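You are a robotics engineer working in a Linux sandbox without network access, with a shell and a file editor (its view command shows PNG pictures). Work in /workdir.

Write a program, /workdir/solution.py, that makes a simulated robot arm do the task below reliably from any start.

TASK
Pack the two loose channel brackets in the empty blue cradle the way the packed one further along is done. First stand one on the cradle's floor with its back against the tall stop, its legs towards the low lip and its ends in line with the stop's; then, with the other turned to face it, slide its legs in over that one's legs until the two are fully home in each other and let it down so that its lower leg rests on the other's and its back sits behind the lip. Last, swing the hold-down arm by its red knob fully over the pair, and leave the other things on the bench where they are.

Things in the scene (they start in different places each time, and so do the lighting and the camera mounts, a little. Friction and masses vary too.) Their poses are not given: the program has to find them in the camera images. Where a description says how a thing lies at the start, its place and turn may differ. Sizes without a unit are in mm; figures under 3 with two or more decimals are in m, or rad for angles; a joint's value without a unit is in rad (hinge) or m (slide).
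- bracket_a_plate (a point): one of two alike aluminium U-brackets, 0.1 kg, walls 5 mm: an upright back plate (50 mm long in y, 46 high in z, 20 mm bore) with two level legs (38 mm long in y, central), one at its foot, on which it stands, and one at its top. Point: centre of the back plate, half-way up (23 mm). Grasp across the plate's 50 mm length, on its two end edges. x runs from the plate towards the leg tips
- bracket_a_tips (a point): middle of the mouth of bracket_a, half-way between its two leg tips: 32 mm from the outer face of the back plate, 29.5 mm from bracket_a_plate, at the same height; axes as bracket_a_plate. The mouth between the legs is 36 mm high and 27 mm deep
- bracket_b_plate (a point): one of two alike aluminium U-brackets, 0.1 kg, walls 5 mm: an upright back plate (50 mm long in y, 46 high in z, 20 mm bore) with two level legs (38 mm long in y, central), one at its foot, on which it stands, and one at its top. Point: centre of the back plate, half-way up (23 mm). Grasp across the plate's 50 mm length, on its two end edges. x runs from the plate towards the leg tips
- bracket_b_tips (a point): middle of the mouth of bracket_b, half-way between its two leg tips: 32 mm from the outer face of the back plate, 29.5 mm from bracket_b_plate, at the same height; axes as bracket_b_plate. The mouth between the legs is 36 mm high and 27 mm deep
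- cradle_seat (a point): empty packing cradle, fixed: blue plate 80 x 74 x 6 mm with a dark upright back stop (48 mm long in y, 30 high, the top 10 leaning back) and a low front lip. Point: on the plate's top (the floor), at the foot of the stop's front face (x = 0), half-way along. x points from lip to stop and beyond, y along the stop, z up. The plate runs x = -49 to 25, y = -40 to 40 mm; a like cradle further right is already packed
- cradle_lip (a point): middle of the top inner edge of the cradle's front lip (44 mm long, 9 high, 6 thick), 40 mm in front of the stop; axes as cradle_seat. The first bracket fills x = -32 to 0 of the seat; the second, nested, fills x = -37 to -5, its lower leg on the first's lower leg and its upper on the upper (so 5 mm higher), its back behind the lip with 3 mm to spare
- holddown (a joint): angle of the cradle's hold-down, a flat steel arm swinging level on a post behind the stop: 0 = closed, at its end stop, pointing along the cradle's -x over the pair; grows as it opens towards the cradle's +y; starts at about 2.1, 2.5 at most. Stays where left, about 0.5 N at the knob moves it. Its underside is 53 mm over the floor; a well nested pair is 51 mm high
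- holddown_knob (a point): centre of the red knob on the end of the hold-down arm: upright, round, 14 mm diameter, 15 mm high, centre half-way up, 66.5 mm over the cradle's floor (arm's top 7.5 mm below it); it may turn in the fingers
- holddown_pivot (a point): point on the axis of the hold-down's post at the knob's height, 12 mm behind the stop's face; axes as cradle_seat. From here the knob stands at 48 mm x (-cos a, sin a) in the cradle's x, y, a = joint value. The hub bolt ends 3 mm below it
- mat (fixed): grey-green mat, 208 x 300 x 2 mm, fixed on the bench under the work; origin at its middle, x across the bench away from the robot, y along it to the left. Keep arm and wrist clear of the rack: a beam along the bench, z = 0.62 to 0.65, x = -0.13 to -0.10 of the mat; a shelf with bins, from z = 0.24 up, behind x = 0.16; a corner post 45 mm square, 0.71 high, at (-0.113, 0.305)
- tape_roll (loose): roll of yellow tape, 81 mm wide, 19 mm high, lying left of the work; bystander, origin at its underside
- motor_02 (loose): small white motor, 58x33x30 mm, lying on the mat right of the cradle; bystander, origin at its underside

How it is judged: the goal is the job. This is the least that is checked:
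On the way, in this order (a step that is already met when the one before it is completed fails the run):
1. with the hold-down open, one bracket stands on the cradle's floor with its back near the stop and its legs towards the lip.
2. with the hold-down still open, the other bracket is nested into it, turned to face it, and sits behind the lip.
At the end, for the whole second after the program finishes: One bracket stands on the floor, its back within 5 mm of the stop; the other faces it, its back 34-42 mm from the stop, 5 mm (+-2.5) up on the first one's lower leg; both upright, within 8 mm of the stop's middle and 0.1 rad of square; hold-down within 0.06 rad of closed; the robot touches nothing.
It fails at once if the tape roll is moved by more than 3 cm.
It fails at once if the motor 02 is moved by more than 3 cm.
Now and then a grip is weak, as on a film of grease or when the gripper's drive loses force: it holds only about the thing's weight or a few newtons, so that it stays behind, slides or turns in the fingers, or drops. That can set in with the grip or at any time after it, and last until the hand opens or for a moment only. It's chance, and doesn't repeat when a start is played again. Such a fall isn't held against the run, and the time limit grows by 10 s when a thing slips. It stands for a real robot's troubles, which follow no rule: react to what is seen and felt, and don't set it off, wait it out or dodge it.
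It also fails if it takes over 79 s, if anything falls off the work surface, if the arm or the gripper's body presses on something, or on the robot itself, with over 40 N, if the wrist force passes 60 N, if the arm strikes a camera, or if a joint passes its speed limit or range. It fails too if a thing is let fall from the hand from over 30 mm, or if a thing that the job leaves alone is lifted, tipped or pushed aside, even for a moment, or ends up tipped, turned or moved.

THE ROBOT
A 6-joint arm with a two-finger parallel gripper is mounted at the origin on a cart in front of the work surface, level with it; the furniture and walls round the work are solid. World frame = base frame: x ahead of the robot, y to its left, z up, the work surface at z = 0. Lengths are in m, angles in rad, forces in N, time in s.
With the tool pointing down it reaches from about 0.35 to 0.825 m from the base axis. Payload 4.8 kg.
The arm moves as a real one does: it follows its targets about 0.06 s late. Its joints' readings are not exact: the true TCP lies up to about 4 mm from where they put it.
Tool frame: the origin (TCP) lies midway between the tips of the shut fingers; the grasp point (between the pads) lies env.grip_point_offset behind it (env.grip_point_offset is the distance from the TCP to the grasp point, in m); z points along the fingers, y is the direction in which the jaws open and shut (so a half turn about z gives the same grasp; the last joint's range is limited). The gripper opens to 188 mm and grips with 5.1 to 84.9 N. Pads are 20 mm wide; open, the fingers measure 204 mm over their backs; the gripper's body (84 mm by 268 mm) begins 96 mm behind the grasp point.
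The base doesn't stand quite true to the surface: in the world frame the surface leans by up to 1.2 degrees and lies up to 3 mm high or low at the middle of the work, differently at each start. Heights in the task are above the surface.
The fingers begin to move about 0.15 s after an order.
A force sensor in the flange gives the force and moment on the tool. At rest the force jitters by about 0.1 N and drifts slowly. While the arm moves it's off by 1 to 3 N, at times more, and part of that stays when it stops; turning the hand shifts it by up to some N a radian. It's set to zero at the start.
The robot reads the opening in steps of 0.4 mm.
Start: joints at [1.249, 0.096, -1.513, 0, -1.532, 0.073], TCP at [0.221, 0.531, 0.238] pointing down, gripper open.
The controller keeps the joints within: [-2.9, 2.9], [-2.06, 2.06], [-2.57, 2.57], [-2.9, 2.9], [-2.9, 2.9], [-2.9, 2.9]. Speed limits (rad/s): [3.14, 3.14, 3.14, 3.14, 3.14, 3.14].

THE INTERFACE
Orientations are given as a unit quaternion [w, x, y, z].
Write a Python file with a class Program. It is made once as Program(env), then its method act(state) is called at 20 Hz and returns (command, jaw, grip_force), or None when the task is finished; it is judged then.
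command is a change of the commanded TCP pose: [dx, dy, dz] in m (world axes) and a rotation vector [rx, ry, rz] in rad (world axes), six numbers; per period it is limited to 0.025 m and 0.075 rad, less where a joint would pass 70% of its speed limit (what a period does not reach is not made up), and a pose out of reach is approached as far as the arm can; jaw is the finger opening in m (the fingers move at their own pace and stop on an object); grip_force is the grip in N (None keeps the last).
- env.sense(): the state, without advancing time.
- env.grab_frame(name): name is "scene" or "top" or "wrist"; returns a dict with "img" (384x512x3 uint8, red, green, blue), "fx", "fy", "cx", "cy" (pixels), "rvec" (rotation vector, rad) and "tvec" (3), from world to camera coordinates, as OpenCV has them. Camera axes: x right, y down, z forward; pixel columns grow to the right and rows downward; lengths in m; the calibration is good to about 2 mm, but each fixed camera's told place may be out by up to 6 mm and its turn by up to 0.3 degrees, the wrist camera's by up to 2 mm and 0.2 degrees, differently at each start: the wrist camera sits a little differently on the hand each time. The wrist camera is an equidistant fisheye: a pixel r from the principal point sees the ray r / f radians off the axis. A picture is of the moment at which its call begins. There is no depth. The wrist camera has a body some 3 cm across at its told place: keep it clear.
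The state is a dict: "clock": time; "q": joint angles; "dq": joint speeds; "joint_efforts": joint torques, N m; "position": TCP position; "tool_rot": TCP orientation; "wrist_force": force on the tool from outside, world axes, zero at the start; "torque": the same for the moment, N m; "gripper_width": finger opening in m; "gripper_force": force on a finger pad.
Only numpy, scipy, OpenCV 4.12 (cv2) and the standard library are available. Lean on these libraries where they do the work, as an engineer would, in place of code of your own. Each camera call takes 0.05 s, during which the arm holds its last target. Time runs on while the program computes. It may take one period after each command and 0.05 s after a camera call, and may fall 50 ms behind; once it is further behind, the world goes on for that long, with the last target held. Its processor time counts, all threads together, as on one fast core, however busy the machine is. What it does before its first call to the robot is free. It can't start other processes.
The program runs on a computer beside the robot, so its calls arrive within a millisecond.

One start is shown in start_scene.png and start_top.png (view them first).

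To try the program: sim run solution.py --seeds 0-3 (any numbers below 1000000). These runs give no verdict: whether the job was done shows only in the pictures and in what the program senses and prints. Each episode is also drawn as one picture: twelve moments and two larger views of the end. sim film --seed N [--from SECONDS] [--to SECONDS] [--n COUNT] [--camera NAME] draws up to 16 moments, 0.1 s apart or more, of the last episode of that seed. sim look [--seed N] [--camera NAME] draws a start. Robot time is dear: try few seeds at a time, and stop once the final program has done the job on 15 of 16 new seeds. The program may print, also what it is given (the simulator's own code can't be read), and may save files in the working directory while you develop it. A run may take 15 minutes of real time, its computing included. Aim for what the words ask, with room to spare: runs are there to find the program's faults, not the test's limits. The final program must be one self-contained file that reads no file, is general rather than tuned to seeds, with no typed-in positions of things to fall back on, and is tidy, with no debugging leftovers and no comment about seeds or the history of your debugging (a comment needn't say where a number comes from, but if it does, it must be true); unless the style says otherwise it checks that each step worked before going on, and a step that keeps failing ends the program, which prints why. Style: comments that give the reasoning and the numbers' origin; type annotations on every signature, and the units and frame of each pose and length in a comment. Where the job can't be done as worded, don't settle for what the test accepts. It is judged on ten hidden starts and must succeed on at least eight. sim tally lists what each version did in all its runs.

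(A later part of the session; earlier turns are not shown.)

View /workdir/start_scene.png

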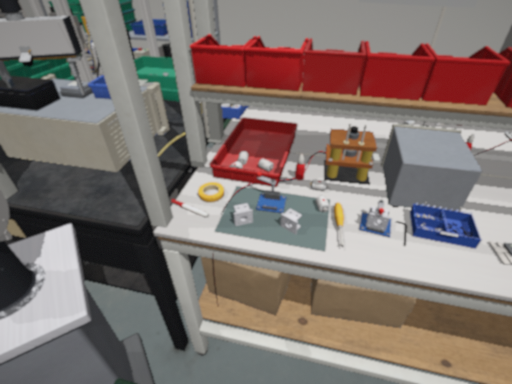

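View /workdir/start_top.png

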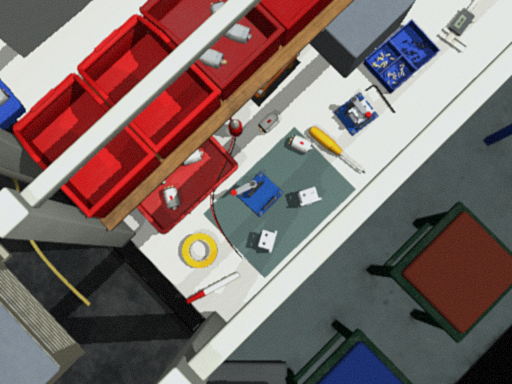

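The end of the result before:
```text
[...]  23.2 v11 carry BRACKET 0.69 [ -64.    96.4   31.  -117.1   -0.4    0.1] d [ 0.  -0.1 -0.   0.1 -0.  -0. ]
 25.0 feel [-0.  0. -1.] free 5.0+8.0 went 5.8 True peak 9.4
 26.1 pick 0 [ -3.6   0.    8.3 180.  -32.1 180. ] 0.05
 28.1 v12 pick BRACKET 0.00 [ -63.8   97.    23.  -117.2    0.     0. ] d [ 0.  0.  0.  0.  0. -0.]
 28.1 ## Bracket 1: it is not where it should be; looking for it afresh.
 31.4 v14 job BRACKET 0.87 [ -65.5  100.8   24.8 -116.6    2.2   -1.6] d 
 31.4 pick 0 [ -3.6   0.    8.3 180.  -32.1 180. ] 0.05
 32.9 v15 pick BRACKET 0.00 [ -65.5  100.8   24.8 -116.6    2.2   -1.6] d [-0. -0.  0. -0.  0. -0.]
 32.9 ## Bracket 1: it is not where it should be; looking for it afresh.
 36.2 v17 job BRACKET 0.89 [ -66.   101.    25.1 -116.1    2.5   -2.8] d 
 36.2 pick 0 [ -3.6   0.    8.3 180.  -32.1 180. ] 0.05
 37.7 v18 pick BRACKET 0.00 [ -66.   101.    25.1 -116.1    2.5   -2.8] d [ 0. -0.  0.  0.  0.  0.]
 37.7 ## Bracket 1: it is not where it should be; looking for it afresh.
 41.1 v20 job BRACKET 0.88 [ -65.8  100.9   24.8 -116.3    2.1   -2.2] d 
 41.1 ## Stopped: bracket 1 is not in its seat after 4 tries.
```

```bash
cd /workdir; cat > dev/show.py <<'E'
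import sys,pickle
sys.path.insert(0,'/workdir')
import solution as S
from solution import *
L=pickle.load(open('/workdir/data/r_%s.pkl'%sys.argv[1],'rb'))
ids=[int(a) for a in sys.argv[2:]] or range(3,len(L['views']))
out=[]
for i in ids:
    fr,tool,op,t=L['views'][i];v=View(fr,tool,op);k=2.5;x0,y0=176,110
    im=cv2.resize(fr['img'][y0:y0+190,x0:x0+196,::-1],None,fx=k,fy=k,interpolation=cv2.INTER_CUBIC)
    for vs,n,r,g,a in L['fits']:
        if i in vs:
            sh=getattr(S,n);P=apply(r[1],sh.points);P=P[v.sees(P,[(sh,r[1])])]
            for u in (v.project(P)-[x0,y0]+.5)*k-.5: cv2.circle(im,tuple(np.rint(u).astype(int)),1,(0,255,255) if n=='CRADLE' else (255,0,255),-1)
    cv2.putText(im,'v%d %.1f'%(i,t),(3,15),0,.5,(0,255,0));out.append(im)
out+=[out[0]*0]*(-len(out)%4)
cv2.imwrite('/workdir/pics/m.png',np.vstack([np.hstack(out[i:i+4]) for i in range(0,len(out),4)]))
E
python3 dev/show.py ea7df68b 4 5 9 10 11 12 14 15
python3 - <<'E'
import pickle,numpy as np
np.set_printoptions(precision=1,suppress=True,linewidth=200)
L=pickle.load(open('/workdir/data/r_ea7df68b.pkl','rb'))
for s,g in L['log']:
    if 11.2<s['clock']<14 or 23.1<s['clock']<25.6: print('%.2f'%s['clock'],g[:3,3]*1e3,(s['position']-g[:3,3])*1e3,s['wrist_force'],'%.1f %.1f'%(s['gripper_width']*1e3,s['gripper_force']))
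E
```

View /workdir/pics/m.png

```text
Traceback (most recent call last):
  File "/workdir/dev/show.py", line 5, in <module>
    L=pickle.load(open('/workdir/data/r_%s.pkl'%sys.argv[1],'rb'))
ModuleNotFoundError: No module named 'program'
Traceback (most recent call last):
  File "<stdin>", line 3, in <module>
ModuleNotFoundError: No module named 'program'
```

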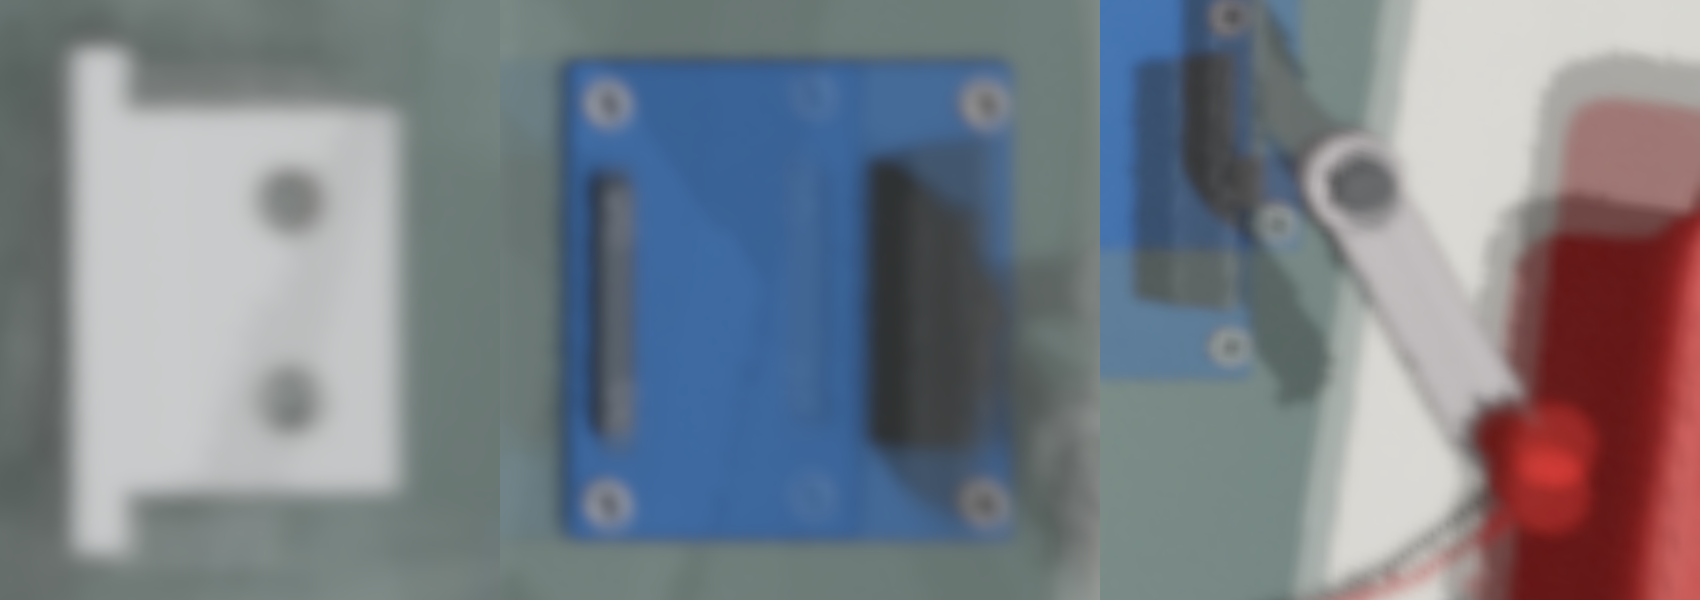

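```bash
cd /workdir; rm pics/m.png; sed -i "s/^from solution import \*/from solution import *\nsys.modules['program']=S/" dev/show.py
python3 dev/show.py ea7df68b 4 5 9 10 11 12 14 15
cat > dev/tr.py <<'E'
import pickle,sys,numpy as np
sys.path.insert(0,'/workdir');import solution;sys.modules['program']=solution
np.set_printoptions(precision=1,suppress=True,linewidth=200)
L=pickle.load(open('/workdir/data/r_%s.pkl'%sys.argv[1],'rb'));T=np.reshape([float(a) for a in sys.argv[2:]],(-1,2))
C=np.linalg.inv(L['bench'][1]);R=C[:3,:3]
for s,g in L['log']:
    if any(a<s['clock']<b for a,b in T): print('%.2f'%s['clock'],(C@g)[:3,3]*1e3,R@(s['position']-g[:3,3])*1e3,R@s['wrist_force'],'%.1f %.1f'%(s['gripper_width']*1e3,s['gripper_force']))
E
python3 dev/tr.py ea7df68b 11.2 14 23.1 25.6
```

View /workdir/pics/m.png

```text
11.21 [-91.3  77.5  28.4] [0.1 0.5 4.5] [-3.7  3.7  1.9] 50.0 0.0
11.26 [-91.1  77.8  26.5] [0.3 0.7 3.4] [-5.   3.1  2.6] 50.0 0.0
11.31 [-90.9  78.   25.3] [0.4 0.9 2.1] [-4.3  3.1  2.1] 50.0 0.0
11.36 [-90.9  78.1  24.9] [0.4 0.9 0.8] [-4.4  3.6  2. ] 50.0 0.0
11.41 [-90.9  78.1  24.9] [ 0.4  0.7 -0. ] [-4.2  2.7  2. ] 50.0 0.0
11.46 [-90.9  78.1  24.9] [ 0.5  0.5 -0.2] [-3.8  2.7  2.4] 50.0 0.0
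11.51 [-90.9  78.1  24.9] [ 0.6  0.3 -0.1] [-3.9  3.   2.3] 50.0 0.0
11.56 [-90.9  78.1  24.9] [ 0.6  0.4 -0.2] [-4.1  3.2  2.6] 50.0 0.0
11.61 [-90.9  78.1  24.9] [ 0.6  0.3 -0.2] [-4.   3.2  2.7] 50.0 0.0
11.66 [-90.9  78.1  24.9] [ 0.6  0.4 -0.2] [-4.   3.1  2.8] 50.0 0.0
11.71 [-90.9  78.1  24.9] [ 0.6  0.4 -0.2] [-3.8  3.2  2.8] 44.7 0.0
11.76 [-90.9  78.1  24.9] [ 0.5  0.4 -0.2] [-5.1  3.3  4. ] 34.9 0.2
11.81 [-90.9  78.1  24.9] [ 0.5  0.3 -0.2] [-3.5  2.7  2.7] 31.8 30.0
11.86 [-90.9  78.1  24.9] [ 0.4  0.3 -0.2] [-3.2  3.3  3.5] 31.8 30.0
11.91 [-90.9  78.1  24.9] [ 0.2  0.2 -0.2] [-3.4  2.6  3.6] 31.8 30.0
11.96 [-90.9  78.1  24.9] [ 0.1  0.2 -0.2] [-3.   2.5  3.4] 31.8 30.0
12.01 [-90.9  78.1  24.9] [ 0.   0.2 -0.2] [-3.4  2.4  3.3] 31.8 30.0
12.06 [-90.9  78.1  24.9] [ 0.   0.2 -0.2] [-3.1  2.5  3.6] 31.8 30.0
12.11 [-90.9  78.1  24.9] [ 0.   0.1 -0.2] [-3.3  2.5  3.6] 31.8 30.0
12.16 [-90.9  78.1  24.9] [ 0.   0.2 -0.2] [-3.1  2.9  3.6] 31.8 30.0
12.26 [-90.9  78.1  24.9] [ 0.   0.2 -0.2] [-3.1  3.   3.5] 31.8 30.0
12.31 [-90.9  78.1  24.9] [-0.   0.1 -0.2] [-3.4  3.4  3.6] 31.8 30.0
12.36 [-90.9  78.1  24.9] [-0.2 -0.1 -0.2] [-3.3  3.3  3.7] 31.8 30.0
12.41 [-90.9  78.1  24.9] [-0.4 -0.3 -0.2] [-3.9  3.7  4.1] 31.8 30.0
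12.46 [-90.9  78.1  24.9] [-0.4 -0.3 -0.2] [-3.5  3.7  3.2] 31.8 30.0
12.51 [-90.9  78.1  24.9] [-0.6 -0.4 -0.2] [-3.   3.2  2.7] 31.8 30.0
12.56 [-90.9  78.1  24.9] [-1.2 -0.5 -0.2] [-3.1  3.6  2.5] 31.8 30.0
12.61 [-90.9  78.1  24.9] [-1.6 -0.8 -0.1] [-3.4  3.   2.1] 31.8 30.0
12.66 [-90.9  78.1  24.5] [-1.5 -0.7  0.3] [-3.   2.9  2.2] 31.8 30.0
12.71 [-90.9  78.1  24.1] [-1.5 -0.7  0.7] [-3.2  2.9  1.8] 31.8 30.0
12.76 [-90.9  78.1  23.7] [-1.6 -0.8  1.1] [-3.6  2.8  2. ] 31.8 30.0
12.81 [-90.9  78.1  23.3] [-1.3 -0.7  1.5] [-2.8  3.1  1.6] 31.8 30.0
12.86 [-90.9  78.1  22.9] [-0.8 -0.5  2. ] [-4.   2.9  1.4] 31.8 30.0
12.91 [-90.9  78.1  22.5] [-0.2 -0.6  2.4] [-4.   2.7  1.6] 31.8 30.0
12.96 [-90.9  78.1  22.1] [ 0.2 -0.8  2.8] [-4.1  2.4  2. ] 31.8 30.0
13.01 [-90.9  78.1  21.7] [ 0.4 -1.   3.1] [-4.1  2.3  2.2] 31.8 30.0
13.06 [-90.9  78.1  22. ] [ 0.5 -1.2  2.7] [-4.5  1.8  6.6] 31.8 30.0
13.11 [-90.9  78.1  22.3] [ 0.5 -1.2  2.4] [-4.6  1.8 12.6] 31.8 30.0
13.16 [-90.9  78.1  22.6] [ 0.5 -1.2  2.1] [-4.9  1.3 14.5] 31.8 30.0
13.21 [-90.9  78.1  22.9] [ 0.5 -1.2  1.8] [-4.9  1.1 14.9] 31.8 30.0
13.26 [-90.9  78.1  23.2] [ 0.5 -1.1  1.5] [-5.   1.5 14.1] 31.8 30.0
13.31 [-90.9  78.1  23.5] [ 0.5 -1.1  1.2] [-4.5  2.1 13.5] 31.8 30.0
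13.36 [-90.9  78.1  23.8] [ 0.5 -1.1  0.9] [-4.8  1.9 14.4] 31.8 30.0
13.41 [-90.9  78.1  24.1] [ 0.6 -1.1  0.6] [-5.3  1.5 15.6] 31.8 30.0
13.46 [-90.9  78.1  24.4] [ 0.6 -1.   0.3] [-5.   1.6 16.8] 31.8 30.0
13.51 [-90.9  78.1  24.7] [ 0.6 -0.9 -0.1] [-4.8  1.2 17.9] 31.8 30.0
13.56 [-90.9  78.1  25. ] [ 0.7 -0.8 -0.4] [-5.   0.9 18.6] 31.8 30.0
13.61 [-90.9  78.1  25.3] [ 0.7 -0.8 -0.7] [-4.5  0.6 19. ] 31.8 30.0
13.66 [-90.9  78.1  25.6] [ 0.7 -0.8 -1. ] [-4.6  0.  19.3] 31.8 30.0
13.71 [-90.9  78.1  25.9] [ 0.7 -0.8 -1.3] [-4.6  0.2 19.5] 31.8 30.0
13.76 [-90.9  78.1  26.2] [ 0.7 -0.8 -1.6] [-4.2  0.  18.9] 31.8 30.0
13.81 [-90.9  78.1  26.2] [ 0.6 -0.7 -1.6] [-4.  -0.1 18.4] 31.8 30.0
13.86 [-90.9  78.1  26.2] [ 0.5 -0.3 -1.6] [-3.8  0.3 17.7] 31.8 30.0
13.91 [-90.9  78.1  26.2] [ 0.4 -0.1 -1.6] [-3.2  0.6 17.1] 31.8 30.0
13.96 [-90.9  78.1  26.2] [ 0.4  0.2 -1.6] [-3.6  1.4 16.7] 31.8 30.0
23.12 [-119.5   55.2   32.3] [-0.3 -1.   1.8] [-0.2 -5.1  2.1] 31.5 30.0
23.17 [-119.5   55.2   32.3] [-0.1 -1.1  1.2] [ 0.4 -4.6  1.3] 31.5 30.0
23.22 [-119.5   55.2   32.3] [-0.1 -0.6  0.1] [ 0.2 -4.1  1.8] 31.5 30.0
23.32 [-119.5   55.2   32.3] [-0.1  0.  -1.4] [ 0.7 -4.4  1.6] 31.5 30.0
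23.37 [-119.5   55.2   32.3] [-0.2  0.1 -2. ] [ 0.3 -5.   2. ] 31.5 30.0
23.42 [-119.5   55.2   31.9] [-0.2  0.4 -2. ] [ 0.4 -4.2  1.2] 31.5 30.0
23.47 [-119.5   55.2   31.3] [-0.2  0.2 -1.3] [-0.6 -5.2  1.9] 31.5 30.0
23.52 [-119.5   55.2   30.5] [ 0.2  0.5 -0.7] [ 0.6 -4.1  1.7] 31.5 30.0
23.57 [-119.5   55.2   29.7] [ 0.6  0.8 -0.2] [ 0.1 -5.5  1.5] 31.5 30.0
23.62 [-119.5   55.2   29.1] [1.  0.9 0.2] [-0.3 -5.2  1.1] 31.5 30.0
23.67 [-119.5   55.2   28.6] [1.3 1.  0.5] [-0.5 -4.6  1.4] 31.5 30.0
23.72 [-119.5   55.2   28.2] [1.1 0.8 0.7] [-0.5 -4.9  1.9] 31.5 30.0
23.77 [-119.5   55.2   27.8] [0.8 0.5 0.9] [-0.2 -4.7  1.6] 31.5 30.0
23.82 [-119.5   55.2   27.4] [ 0.5 -0.2  1.3] [-0.1 -5.3  1.3] 31.5 30.0
23.87 [-119.5   55.2   27. ] [ 0.3 -0.9  1.7] [-0.2 -4.8  1.5] 31.5 30.0
23.92 [-119.5   55.2   26.6] [ 0.1 -1.4  2. ] [-0.2 -5.   1.1] 31.5 30.0
23.97 [-119.5   55.2   26.2] [ 0.1 -1.7  2.2] [ 0.  -4.6  1. ] 31.5 30.0
24.02 [-119.5   55.2   25.8] [ 0.1 -2.   2.5] [ 0.1 -4.5  0.8] 31.5 30.0
24.07 [-119.5   55.2   25.4] [ 0.2 -2.1  2.6] [ 0.2 -4.6  0.8] 31.5 30.0
24.12 [-119.5   55.2   25. ] [ 0.2 -2.3  2.8] [ 0.4 -4.9  1.3] 31.5 30.0
24.17 [-119.5   55.2   24.6] [ 0.2 -2.3  2.8] [ 0.3 -5.3  2. ] 31.5 30.0
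24.22 [-119.5   55.2   24.9] [-0.1 -1.7  1.5] [-1.3 -3.4  7.9] 31.5 30.0
24.27 [-119.5   55.2   25.2] [-0.  -1.9  1.2] [-0.4 -4.5  8.8] 31.5 30.0
24.32 [-119.5   55.2   25.5] [-0.1 -1.8  0.8] [-0.6 -4.5 10. ] 31.5 30.0
24.37 [-119.5   55.2   25.8] [-0.1 -1.8  0.5] [-0.6 -4.6 10.7] 31.5 30.0
24.42 [-119.5   55.2   26.1] [-0.1 -1.8  0.2] [-0.8 -4.7 11. ] 31.5 30.0
24.47 [-119.5   55.2   26.4] [-0.1 -1.8 -0.1] [-0.9 -4.8 11.1] 31.5 30.0
24.52 [-119.5   55.2   26.7] [-0.1 -1.8 -0.4] [-1.  -5.1 11.1] 31.5 30.0
24.57 [-119.5   55.2   27. ] [-0.1 -1.8 -0.7] [ 0.1 -5.9 10.3] 31.5 30.0
24.62 [-119.5   55.2   27.3] [-0.2 -1.8 -1. ] [ 0.3 -5.7 10.3] 31.5 30.0
24.67 [-119.5   55.2   27.6] [-0.2 -1.8 -1.3] [-0.1 -5.7 10.2] 31.5 30.0
24.72 [-119.5   55.2   27.9] [-0.2 -1.7 -1.6] [ 0.3 -5.9  8.9] 31.5 30.0
24.77 [-119.5   55.2   28.2] [-0.4 -1.2 -1.9] [ 0.4 -5.9  7.3] 31.5 30.0
24.82 [-119.5   55.2   28.5] [-0.7 -0.  -2.2] [ 0.1 -6.   6.8] 31.5 30.0
24.87 [-119.5   55.2   28.8] [-1.   1.8 -2.5] [ 0.1 -6.1  6.6] 31.5 30.0
24.92 [-119.5   55.2   29.1] [-1.   3.4 -2.7] [ 0.  -5.3  5.5] 31.5 30.0
24.97 [-119.5   55.2   29.1] [-1.   4.1 -2.6] [-0.  -5.   4.2] 31.5 30.0
25.02 [-119.5   55.2   29.1] [-0.9  4.4 -2.5] [ 0.  -5.4  2.7] 31.5 30.0
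25.07 [-119.5   55.2   29.1] [-0.7  4.6 -2.4] [ 0.2 -5.3  1.8] 31.5 30.0
25.12 [-119.5   55.2   29.1] [-0.7  4.6 -2.3] [-0.2 -5.3  1.3] 31.5 30.0
25.17 [-119.5   55.2   29.1] [-0.5  4.1 -2. ] [ 0.  -4.9  2. ] 36.8 0.0
25.22 [-119.5   55.2   29.1] [-0.3  3.  -1.5] [-0.2 -5.3  2.9] 44.7 0.0
25.27 [-119.5   55.2   29.1] [-0.2  2.4 -1.3] [-0.5 -5.2  2. ] 47.8 0.0
25.32 [-119.5   55.2   29.1] [-0.1  1.9 -1.1] [-0.  -4.7  2.7] 48.9 0.0
25.37 [-119.5   55.2   29.1] [-0.   1.5 -0.9] [-0.2 -4.5  2.3] 49.3 0.0
25.42 [-119.7   55.3   30.1] [ 0.7  0.7 -0.9] [ 0.7 -4.7  2.5] 49.3 0.0
25.47 [-120.1   55.6   32.8] [ 1.8 -0.5 -2.5] [ 0.3 -4.8  2.6] 49.3 0.0
25.52 [-120.8   56.1   36.8] [ 2.8 -1.7 -5.5] [ 0.2 -5.4  1.1] 49.3 0.0
25.57 [-121.7   56.6   42.1] [ 3.5 -2.2 -8.2] [ 0.2 -6.1  0.6] 49.3 0.0
```

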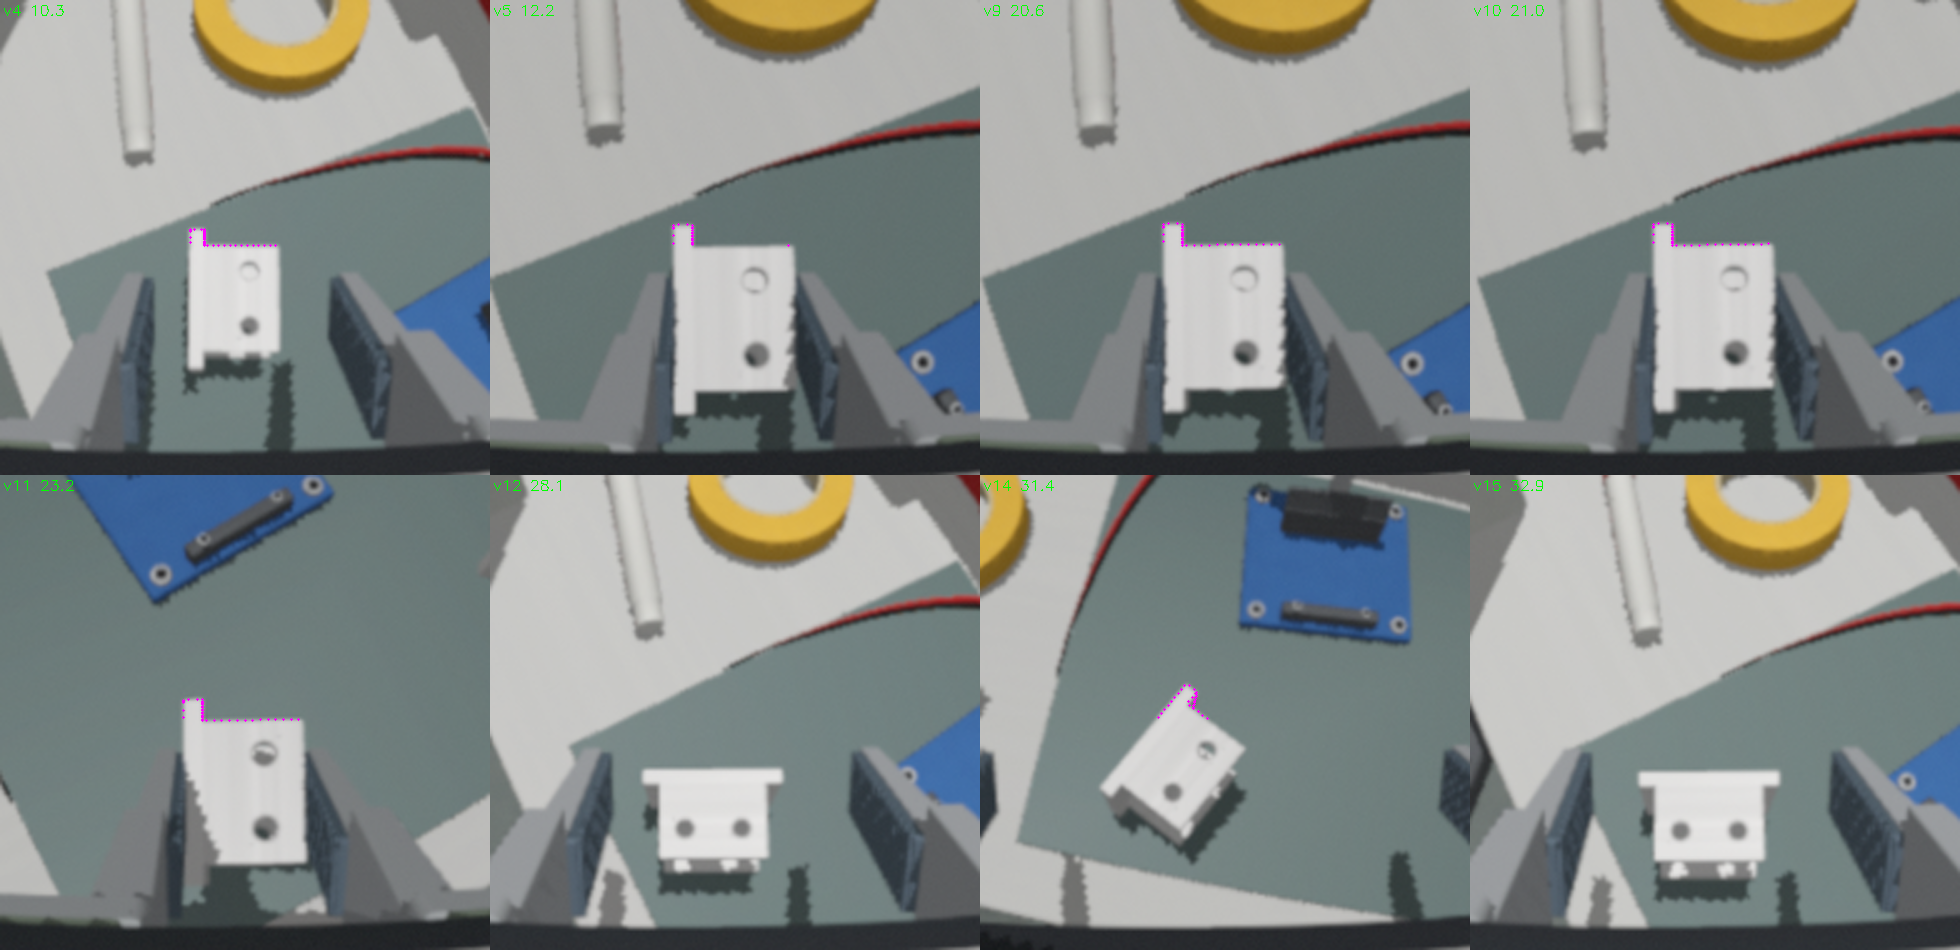

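```bash
cd /workdir; cat > dev/jid.py <<'E'
import pickle,sys,glob,numpy as np
sys.path.insert(0,'/workdir');import solution;sys.modules['program']=solution
from solution import *
np.set_printoptions(precision=1,suppress=True,linewidth=220,sign=' ',floatmode='fixed')
def fk(q):
    return pose((0,0,.2439),q[0])@pose((0,.0108,0),0,q[1])@pose((0,0,.3863),0,-q[2])@pose((0,0,.5367),q[3])@pose((0,-.0527,0),0,-q[4])@pose((0,0,.3692),q[5]+np.pi)
def jac(q):
    T=fk(q);return np.array([difference(fk(q+d*1e-5),T)/1e-5 for d in np.eye(6)]).T
def tp(st):
    T=np.eye(4);T[:3,:3]=Rotation.from_quat(st['tool_rot'],scalar_first=True).as_matrix();T[:3,3]=st['position'];return T
if __name__=='__main__':
    L=pickle.load(open('data/r_ea7df68b.pkl','rb'))['log']
    g=tp(L[0][0]);rec=deque([g,g],maxlen=2);trim=np.zeros(6);sent=[g,g]
    for s,goal in L:
        T=tp(s)
        if 12.1<s['clock']<13.3 or 23<s['clock']<24.3 or 10.2<s['clock']<11.6:
            J=inv(jac(s['q']));print('%.2f'%s['clock'],'e',J@difference(sent[-2],T)*1e3,'dq',s['dq']*1e3,'tau',s['joint_efforts'])
        if norm(difference(g,rec[0])*[1,1,1,.2,.2,.2])<.003: trim+=.25*difference(rec[0],T)
        sent.append(displaced(goal,trim));g=goal;rec.append(goal)
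E
python3 dev/jid.py
python3 - <<'E'
import sys;sys.path[:0]=['/workdir','/workdir/dev']
from jid import *
log,fr=pickle.load(open('data/arm0.pkl','rb'));out=[]
for k,n in[(8,'scene'),(5,'top')]:
    v=View(fr[k][1][n]);im=cv2.resize(fr[k][1][n]['img'][...,::-1],None,fx=2,fy=2)
    for u in v.project(apply(tp(fr[k][0]),HAND_BODY.points))*2: cv2.circle(im,tuple(u.astype(int)),2,(255,0,255),-1)
    out.append(im)
cv2.imwrite('pics/m.png',np.hstack(out))
E
```

View /workdir/pics/m.png

```text
10.21 e [ 4.5  2.5 -4.7 -5.0  0.5 -0.6] dq [ 40.1   9.9  14.4   2.6 -26.2   0.1] tau [  4.0 -19.2  23.7  -0.7  -2.0  -0.1]
10.26 e [ 3.4  1.9 -5.3 -4.8  1.6 -0.2] dq [33.8  4.9  5.3 13.4 -9.6  1.2] tau [  3.2 -19.1  23.6  -0.4  -1.9   0.0]
10.36 e [ 2.4  1.1 -6.2 -3.9  3.0  0.2] dq [ 7.2  3.1 -1.8  1.6  2.4  0.2] tau [  4.1 -19.0  23.0   0.0  -1.8   0.1]
10.41 e [ 2.0  0.6 -7.2 -3.2  4.8  0.1] dq [ 5.5  5.6  3.2  2.1 -2.0  5.3] tau [  3.7 -19.2  19.1   0.5  -0.9   0.2]
10.46 e [ 1.7  0.4 -9.5 -2.3  7.6 -0.1] dq [ 1.8  4.6 -1.5 -1.7 53.9 -1.0] tau [  3.9 -18.5  12.8   1.0   0.1   0.2]
10.51 e [  1.6   0.5 -11.8  -2.1   7.4  -0.5] dq [  2.4   3.7 -52.6  30.0 118.9   0.2] tau [  4.3 -17.3  10.9   1.0  -0.2   0.0]
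10.56 e [  1.4   0.5 -12.2  -2.6   7.2  -1.3] dq [  10.1   25.8 -112.8   32.0  140.3   -0.6] tau [  3.9 -17.5  11.4   1.0  -0.1  -0.1]
10.61 e [  1.3   0.2 -11.5  -2.9   7.2  -1.5] dq [  14.4   39.9 -124.6   14.1  132.8  -28.3] tau [  4.0 -18.7  12.7   1.0  -0.1  -0.1]
10.66 e [  1.3  -0.1 -10.1  -3.3   6.7  -1.3] dq [  20.6   40.7 -114.9   13.6  142.3  -29.6] tau [  4.0 -19.3  12.7   1.0  -0.0  -0.1]
10.71 e [ 1.2 -0.1 -9.4 -3.7  6.4 -1.2] dq [  21.7   46.6 -116.0   14.5  150.5  -32.0] tau [  3.8 -18.8  12.4   1.0  -0.1  -0.1]
10.76 e [ 1.1 -0.1 -8.7 -4.0  6.2 -1.0] dq [  23.4   50.1 -121.8   10.7  160.5  -34.4] tau [  4.0 -19.0  12.4   1.0  -0.2  -0.2]
10.81 e [ 1.1 -0.1 -8.1 -4.1  6.0 -1.0] dq [  24.0   53.0 -122.0   12.2  165.9  -35.4] tau [  3.9 -19.1  12.5   1.1  -0.1  -0.1]
10.86 e [ 1.1 -0.0 -7.6 -4.2  5.9 -0.9] dq [  23.2   55.9 -119.0   10.9  168.7  -34.3] tau [  3.9 -19.2  12.4   1.1  -0.2  -0.2]
10.91 e [ 1.0  0.0 -7.2 -4.3  5.8 -0.8] dq [  23.7   57.5 -117.4   12.0  169.0  -34.7] tau [  3.9 -19.3  12.5   1.0  -0.1  -0.1]
10.96 e [ 1.0  0.1 -6.9 -4.4  5.8 -0.7] dq [  23.4   60.1 -111.7   12.5  167.3  -37.0] tau [  3.9 -19.4  12.4   1.0  -0.2  -0.1]
11.01 e [ 1.1  0.2 -6.7 -4.5  5.7 -0.6] dq [  22.4   60.5 -106.6   12.6  161.8  -34.6] tau [  3.8 -19.4  12.5   1.0  -0.2  -0.1]
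11.06 e [ 1.1  0.3 -6.5 -4.5  5.7 -0.6] dq [ 21.2  59.3 -99.3  11.8 154.5 -33.0] tau [  3.9 -19.6  12.4   1.0  -0.1  -0.2]
11.11 e [ 1.1  0.3 -6.3 -4.5  5.7 -0.5] dq [ 20.2  59.0 -89.5  10.7 144.0 -31.4] tau [  3.8 -19.7  12.4   1.0  -0.2  -0.2]
11.16 e [ 1.1  0.4 -6.2 -4.6  5.7 -0.5] dq [ 19.3  53.2 -78.2  11.2 130.5 -27.4] tau [  3.8 -19.9  12.3   1.0  -0.2  -0.2]
11.21 e [ 1.1  0.5 -6.1 -4.6  5.8 -0.5] dq [ 15.9  47.6 -68.2   9.6 113.4 -25.3] tau [  3.8 -20.0  12.4   1.0  -0.1  -0.1]
11.26 e [ 1.1  0.6 -6.1 -4.6  5.8 -0.5] dq [ 13.6  41.4 -57.6   7.5  96.6 -21.0] tau [  3.8 -20.1  12.4   1.0  -0.2  -0.2]
11.31 e [ 1.2  0.7 -6.0 -4.5  5.8 -0.4] dq [  9.1  30.7 -44.6   4.5  77.7 -17.8] tau [  3.7 -20.5  12.6   1.0  -0.1  -0.2]
11.36 e [ 1.1  0.6 -5.9 -4.7  6.0 -0.4] dq [  0.5  13.5 -27.6  -0.1  55.9 -12.1] tau [  3.8 -20.5  12.6   0.9  -0.2  -0.2]
11.41 e [ 1.2  0.7 -6.0 -4.9  6.0 -0.4] dq [ -0.4   1.3 -10.2   0.1  30.7  -9.1] tau [  3.5 -20.2  12.3   0.8  -0.1  -0.1]
11.46 e [ 1.0  0.8 -6.1 -5.2  6.0 -0.4] dq [ 0.9 -1.6  3.6  1.1  8.3 -2.3] tau [  3.0 -21.4  12.1   0.6  -0.2  -0.2]
11.51 e [ 0.9  0.6 -6.2 -5.5  5.8 -0.4] dq [-0.9  1.8 -1.0 -0.0  0.7 -1.0] tau [  2.7 -22.2  12.3   0.5  -0.1  -0.1]
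11.56 e [ 0.8  0.4 -6.1 -5.7  5.9 -0.4] dq [ 1.7  0.2 -0.5 -0.8 -0.8 -0.6] tau [  2.3 -22.9  12.3   0.3  -0.2  -0.2]
12.11 e [-0.7 -0.9 -6.5 -5.8  6.3 -3.8] dq [-1.9 -0.3 -1.1  0.3  0.0 -0.0] tau [ -4.2 -35.7  11.5  -0.8   0.1  -0.1]
12.16 e [-0.8 -1.0 -6.5 -5.7  6.3 -4.2] dq [-0.7 -0.8  0.4 -0.5  0.3  0.9] tau [ -5.0 -37.2  11.4  -0.9   0.2  -0.1]
12.26 e [-0.9 -1.1 -6.5 -5.6  6.4 -3.6] dq [ -5.7   0.3  -2.0   9.7   0.0 -19.7] tau [ -5.3 -40.0  11.1  -0.9   0.2  -0.1]
12.31 e [-0.5 -1.2 -6.5 -6.1  6.4 -3.1] dq [ -9.1  -0.1  -1.4   4.6   1.0 -16.3] tau [ -4.8 -41.8  10.8  -0.9   0.2  -0.2]
12.36 e [-0.2 -1.3 -6.6 -5.9  6.2 -2.6] dq [-8.1 -0.5  1.1 -4.3  5.5 -7.9] tau [ -4.8 -43.6  10.8  -0.9   0.1  -0.2]
12.41 e [ 0.2 -1.4 -6.6 -5.9  6.1 -2.2] dq [-5.6 -1.7 -0.8  4.0 -0.1 -4.4] tau [ -4.6 -45.5  10.5  -0.9   0.1  -0.1]
12.46 e [ 0.5 -1.2 -6.3 -6.0  5.8 -1.8] dq [ -0.8 -10.3  -9.6 -10.3   9.1  -2.8] tau [ -4.8 -43.6  11.8  -0.9  -0.0  -0.2]
12.51 e [ 0.8 -0.9 -6.0 -5.5  5.5 -1.4] dq [  1.3  -6.1  -5.1 -17.2   2.6   0.8] tau [ -4.7 -44.1  11.9  -0.7  -0.1  -0.2]
12.56 e [ 1.0 -0.6 -5.8 -3.9  5.4 -1.0] dq [ -0.8  -4.8   1.1 -40.7  -0.4  -0.5] tau [ -4.3 -44.2  12.0  -0.8  -0.2  -0.1]
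12.61 e [ 1.5 -0.3 -5.6 -2.8  5.1 -0.6] dq [-4.5 -1.7 -0.6  9.5  2.6  0.8] tau [ -3.9 -44.0  12.5  -0.5  -0.3  -0.1]
12.66 e [ 1.6 -0.1 -5.4 -2.3  5.0 -0.3] dq [ 6.0 -0.7 -2.1 -2.1  0.1 -0.0] tau [ -3.3 -44.6  13.1  -0.1  -0.5  -0.0]
12.71 e [ 1.8  0.1 -5.3 -1.6  4.7  0.1] dq [-1.5  0.9 -0.4 -8.4 -0.7 -0.8] tau [ -2.6 -43.0  13.3   0.4  -0.5   0.1]
12.76 e [ 2.2  0.8 -5.3 -0.7  5.1  0.3] dq [ 1.9  1.3  0.4 -1.3  1.5 -0.7] tau [ -2.0 -40.6  13.4   1.1  -0.4   0.2]
12.81 e [ 2.4  1.4 -5.4 -0.7  5.6  0.2] dq [-1.5  2.1 -0.0 29.6  1.3  5.4] tau [ -1.2 -37.8  13.4   1.1  -0.2   0.2]
12.86 e [ 2.7  2.2 -5.4 -1.3  6.1  0.1] dq [ 1.5 -1.3  1.1 31.2  0.6  2.1] tau [ -0.3 -34.2  13.4   1.2  -0.0   0.2]
12.91 e [ 2.9  3.0 -5.7 -2.1  6.0 -0.0] dq [-1.5  0.1  0.2 19.6 23.7  0.9] tau [  0.7 -29.8  13.2   1.0  -0.3   0.2]
12.96 e [ 3.2  4.0 -5.9 -2.5  5.9 -0.1] dq [ 1.4  1.3 -0.2  9.9 17.4  0.9] tau [  1.7 -24.3  12.7   1.1  -0.2   0.1]
13.01 e [ 3.5  5.1 -6.2 -3.0  6.0 -0.4] dq [-0.0 -1.9 -0.4  4.9 11.2 -0.1] tau [  2.9 -17.9  12.2   1.0  -0.3   0.1]
13.06 e [ 3.8  5.8 -7.0 -3.4  6.7 -0.7] dq [ -5.0  14.6  14.0   4.8 -11.3  -2.1] tau [  4.1 -17.9  11.4   1.0   0.1   0.0]
13.11 e [ 4.3  6.5 -7.9 -4.2  7.9 -1.1] dq [-6.9  9.6 10.4  9.8 -7.6  2.9] tau [  5.4 -15.2  10.7   0.8   0.3  -0.1]
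13.16 e [ 5.1  6.7 -8.2 -5.3  8.0 -1.1] dq [-12.2   5.8   3.4  21.0  -6.2   3.6] tau [  4.6 -13.7  10.3   0.7   0.3  -0.1]
13.21 e [ 6.4  6.9 -8.6 -7.3  8.3 -1.2] dq [-23.7   5.8   0.1  36.5  -6.0   0.4] tau [  4.5 -13.6   9.7   0.5   0.3  -0.0]
13.26 e [  8.3   7.0  -8.9 -10.2   8.7  -1.3] dq [-32.1   6.4  -1.9  46.9  -6.1   0.0] tau [  4.4 -13.8   9.1   0.1   0.2  -0.1]
23.02 e [  0.4   7.8  -3.6  -1.9  11.0 -11.1] dq [ 16.5  -1.2 -11.9 -58.6  99.0  -0.6] tau [  4.0 -15.6  14.6  -1.0   2.1   0.2]
23.07 e [ -0.3   9.5  -3.1   0.1   8.8 -13.3] dq [ 14.7   0.1  10.2 -16.4  87.9 -39.4] tau [ 4.0 -7.6 15.4 -1.0  2.1 -0.2]
23.12 e [ -0.9  10.7  -2.6   1.4   6.5 -12.8] dq [  9.9   8.9  -1.2  -8.8  30.0 -48.8] tau [ 4.1 -3.5 16.1 -0.9  2.0 -0.2]
23.17 e [ -1.6  10.7  -2.0   2.4   5.3 -12.4] dq [  7.1  33.0  -3.6  -1.0   8.6 -38.6] tau [ 3.9 -4.3 16.9 -0.9  2.0 -0.1]
23.22 e [ -2.2  10.2  -1.3   3.5   4.3 -11.9] dq [  3.5  37.1  -0.9  -0.0  -0.1 -27.6] tau [ 4.0 -4.9 17.9 -0.6  2.1 -0.2]
23.32 e [ -3.2   8.5  -0.7   4.6   3.1 -11.0] dq [  5.2  19.8   4.5   1.8   3.5 -10.0] tau [ 3.7 -4.7 19.4 -0.5  2.1 -0.2]
23.37 e [ -3.7   8.0  -0.2   5.8   1.8 -10.8] dq [-0.1 17.5 -5.2 -2.5 -2.8 -4.2] tau [ 3.1 -5.1 20.9 -0.0  1.7 -0.2]
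23.42 e [ -4.5   7.2   0.6   6.8   0.7 -10.6] dq [ 0.1  6.3  2.9 -1.1  1.6 -0.9] tau [ 2.0 -5.5 22.6  0.5  1.3 -0.1]
23.47 e [ -5.1   6.7   0.9   8.1  -0.6 -10.3] dq [-2.5  2.5  2.0 19.8  2.2 -6.2] tau [ 0.7 -4.5 24.0  0.9  1.1 -0.1]
23.52 e [ -5.9   6.4   1.3   7.6  -0.9 -10.2] dq [-1.4 10.1 -3.6 41.9 -3.7 -8.9] tau [-0.8 -4.6 25.2  0.7  0.9 -0.1]
23.57 e [ -6.5   6.1   1.5   7.4  -1.1 -10.1] dq [  0.8  12.0   2.7  32.9   1.5 -12.2] tau [-2.4 -4.8 26.2  0.8  0.9 -0.2]
23.62 e [ -7.3   5.9   1.1   7.1  -0.5 -10.1] dq [ -0.2  17.4   8.8  29.5   2.3 -15.6] tau [-4.3 -4.9 25.6  0.7  1.2 -0.2]
23.67 e [ -7.9   5.8   0.6   6.8   0.5 -10.1] dq [ -8.2  14.8   6.3  24.9  -2.5 -13.4] tau [-4.8 -5.0 25.3  0.7  1.6 -0.1]
23.72 e [ -7.9   5.6   0.1   6.7   1.3 -10.0] dq [-17.6  12.2   3.7  10.2   1.0 -10.8] tau [-4.4 -5.1 25.4  0.7  2.0 -0.1]
23.77 e [-7.7  5.5 -0.3  6.6  1.9 -9.9] dq [-17.1   9.9  -2.5   6.4  26.2  -9.8] tau [-4.5 -4.9 25.1  0.7  2.1 -0.1]
23.82 e [-7.3  5.4 -0.9  6.5  1.6 -9.9] dq [-17.0   7.3   0.6   4.0  35.8  -7.8] tau [-4.3 -5.0 24.6  0.7  2.2 -0.2]
23.87 e [-6.8  5.4 -1.5  6.5  1.2 -9.9] dq [-13.5   9.2   0.4   5.0  31.2  -7.8] tau [-4.3 -4.9 23.6  0.7  2.0 -0.2]
23.92 e [-6.4  5.4 -2.1  6.4  1.0 -9.9] dq [-7.3 10.4  0.4  5.3 23.1 -7.9] tau [-4.3 -5.0 22.3  0.8  2.1 -0.2]
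23.97 e [-6.0  5.4 -2.9  6.3  0.8 -9.9] dq [-4.5  9.0  1.9  4.8 20.6 -7.9] tau [-4.3 -5.0 20.6  0.8  2.1 -0.2]
24.02 e [-5.6  5.4 -3.7  6.3  0.6 -9.9] dq [-1.7 11.0 -0.2  5.9 18.6 -8.4] tau [-4.4 -5.0 18.5  0.7  2.2 -0.1]
24.07 e [-5.3  5.4 -4.6  6.2  0.5 -9.9] dq [-1.3 11.1  1.3  6.8 15.8 -8.9] tau [-4.1 -5.0 16.1  0.8  2.2 -0.2]
24.12 e [-5.0  5.4 -5.5  6.2  0.4 -9.9] dq [-0.1 10.8 -0.1  5.3 16.7 -8.9] tau [-3.7 -5.0 13.3  0.8  2.1 -0.1]
24.17 e [-4.7  5.5 -6.1  6.2 -0.1 -9.8] dq [ -0.2   9.2 -20.6   5.0  18.6  -8.5] tau [-3.1 -4.5 13.1  0.7  1.9 -0.1]
24.22 e [ -4.2   5.6  -5.7   6.0  -0.2 -10.2] dq [-12.2  -4.9 -12.3  20.7  20.0  -2.3] tau [-2.5 -4.3 13.3  0.6  1.9 -0.2]
24.27 e [ -3.9   6.3  -6.4   5.8  -0.6 -10.3] dq [-4.9 -4.7 -7.8  3.5  4.3  2.6] tau [-1.6 -3.5 10.8  0.6  1.6 -0.1]
```

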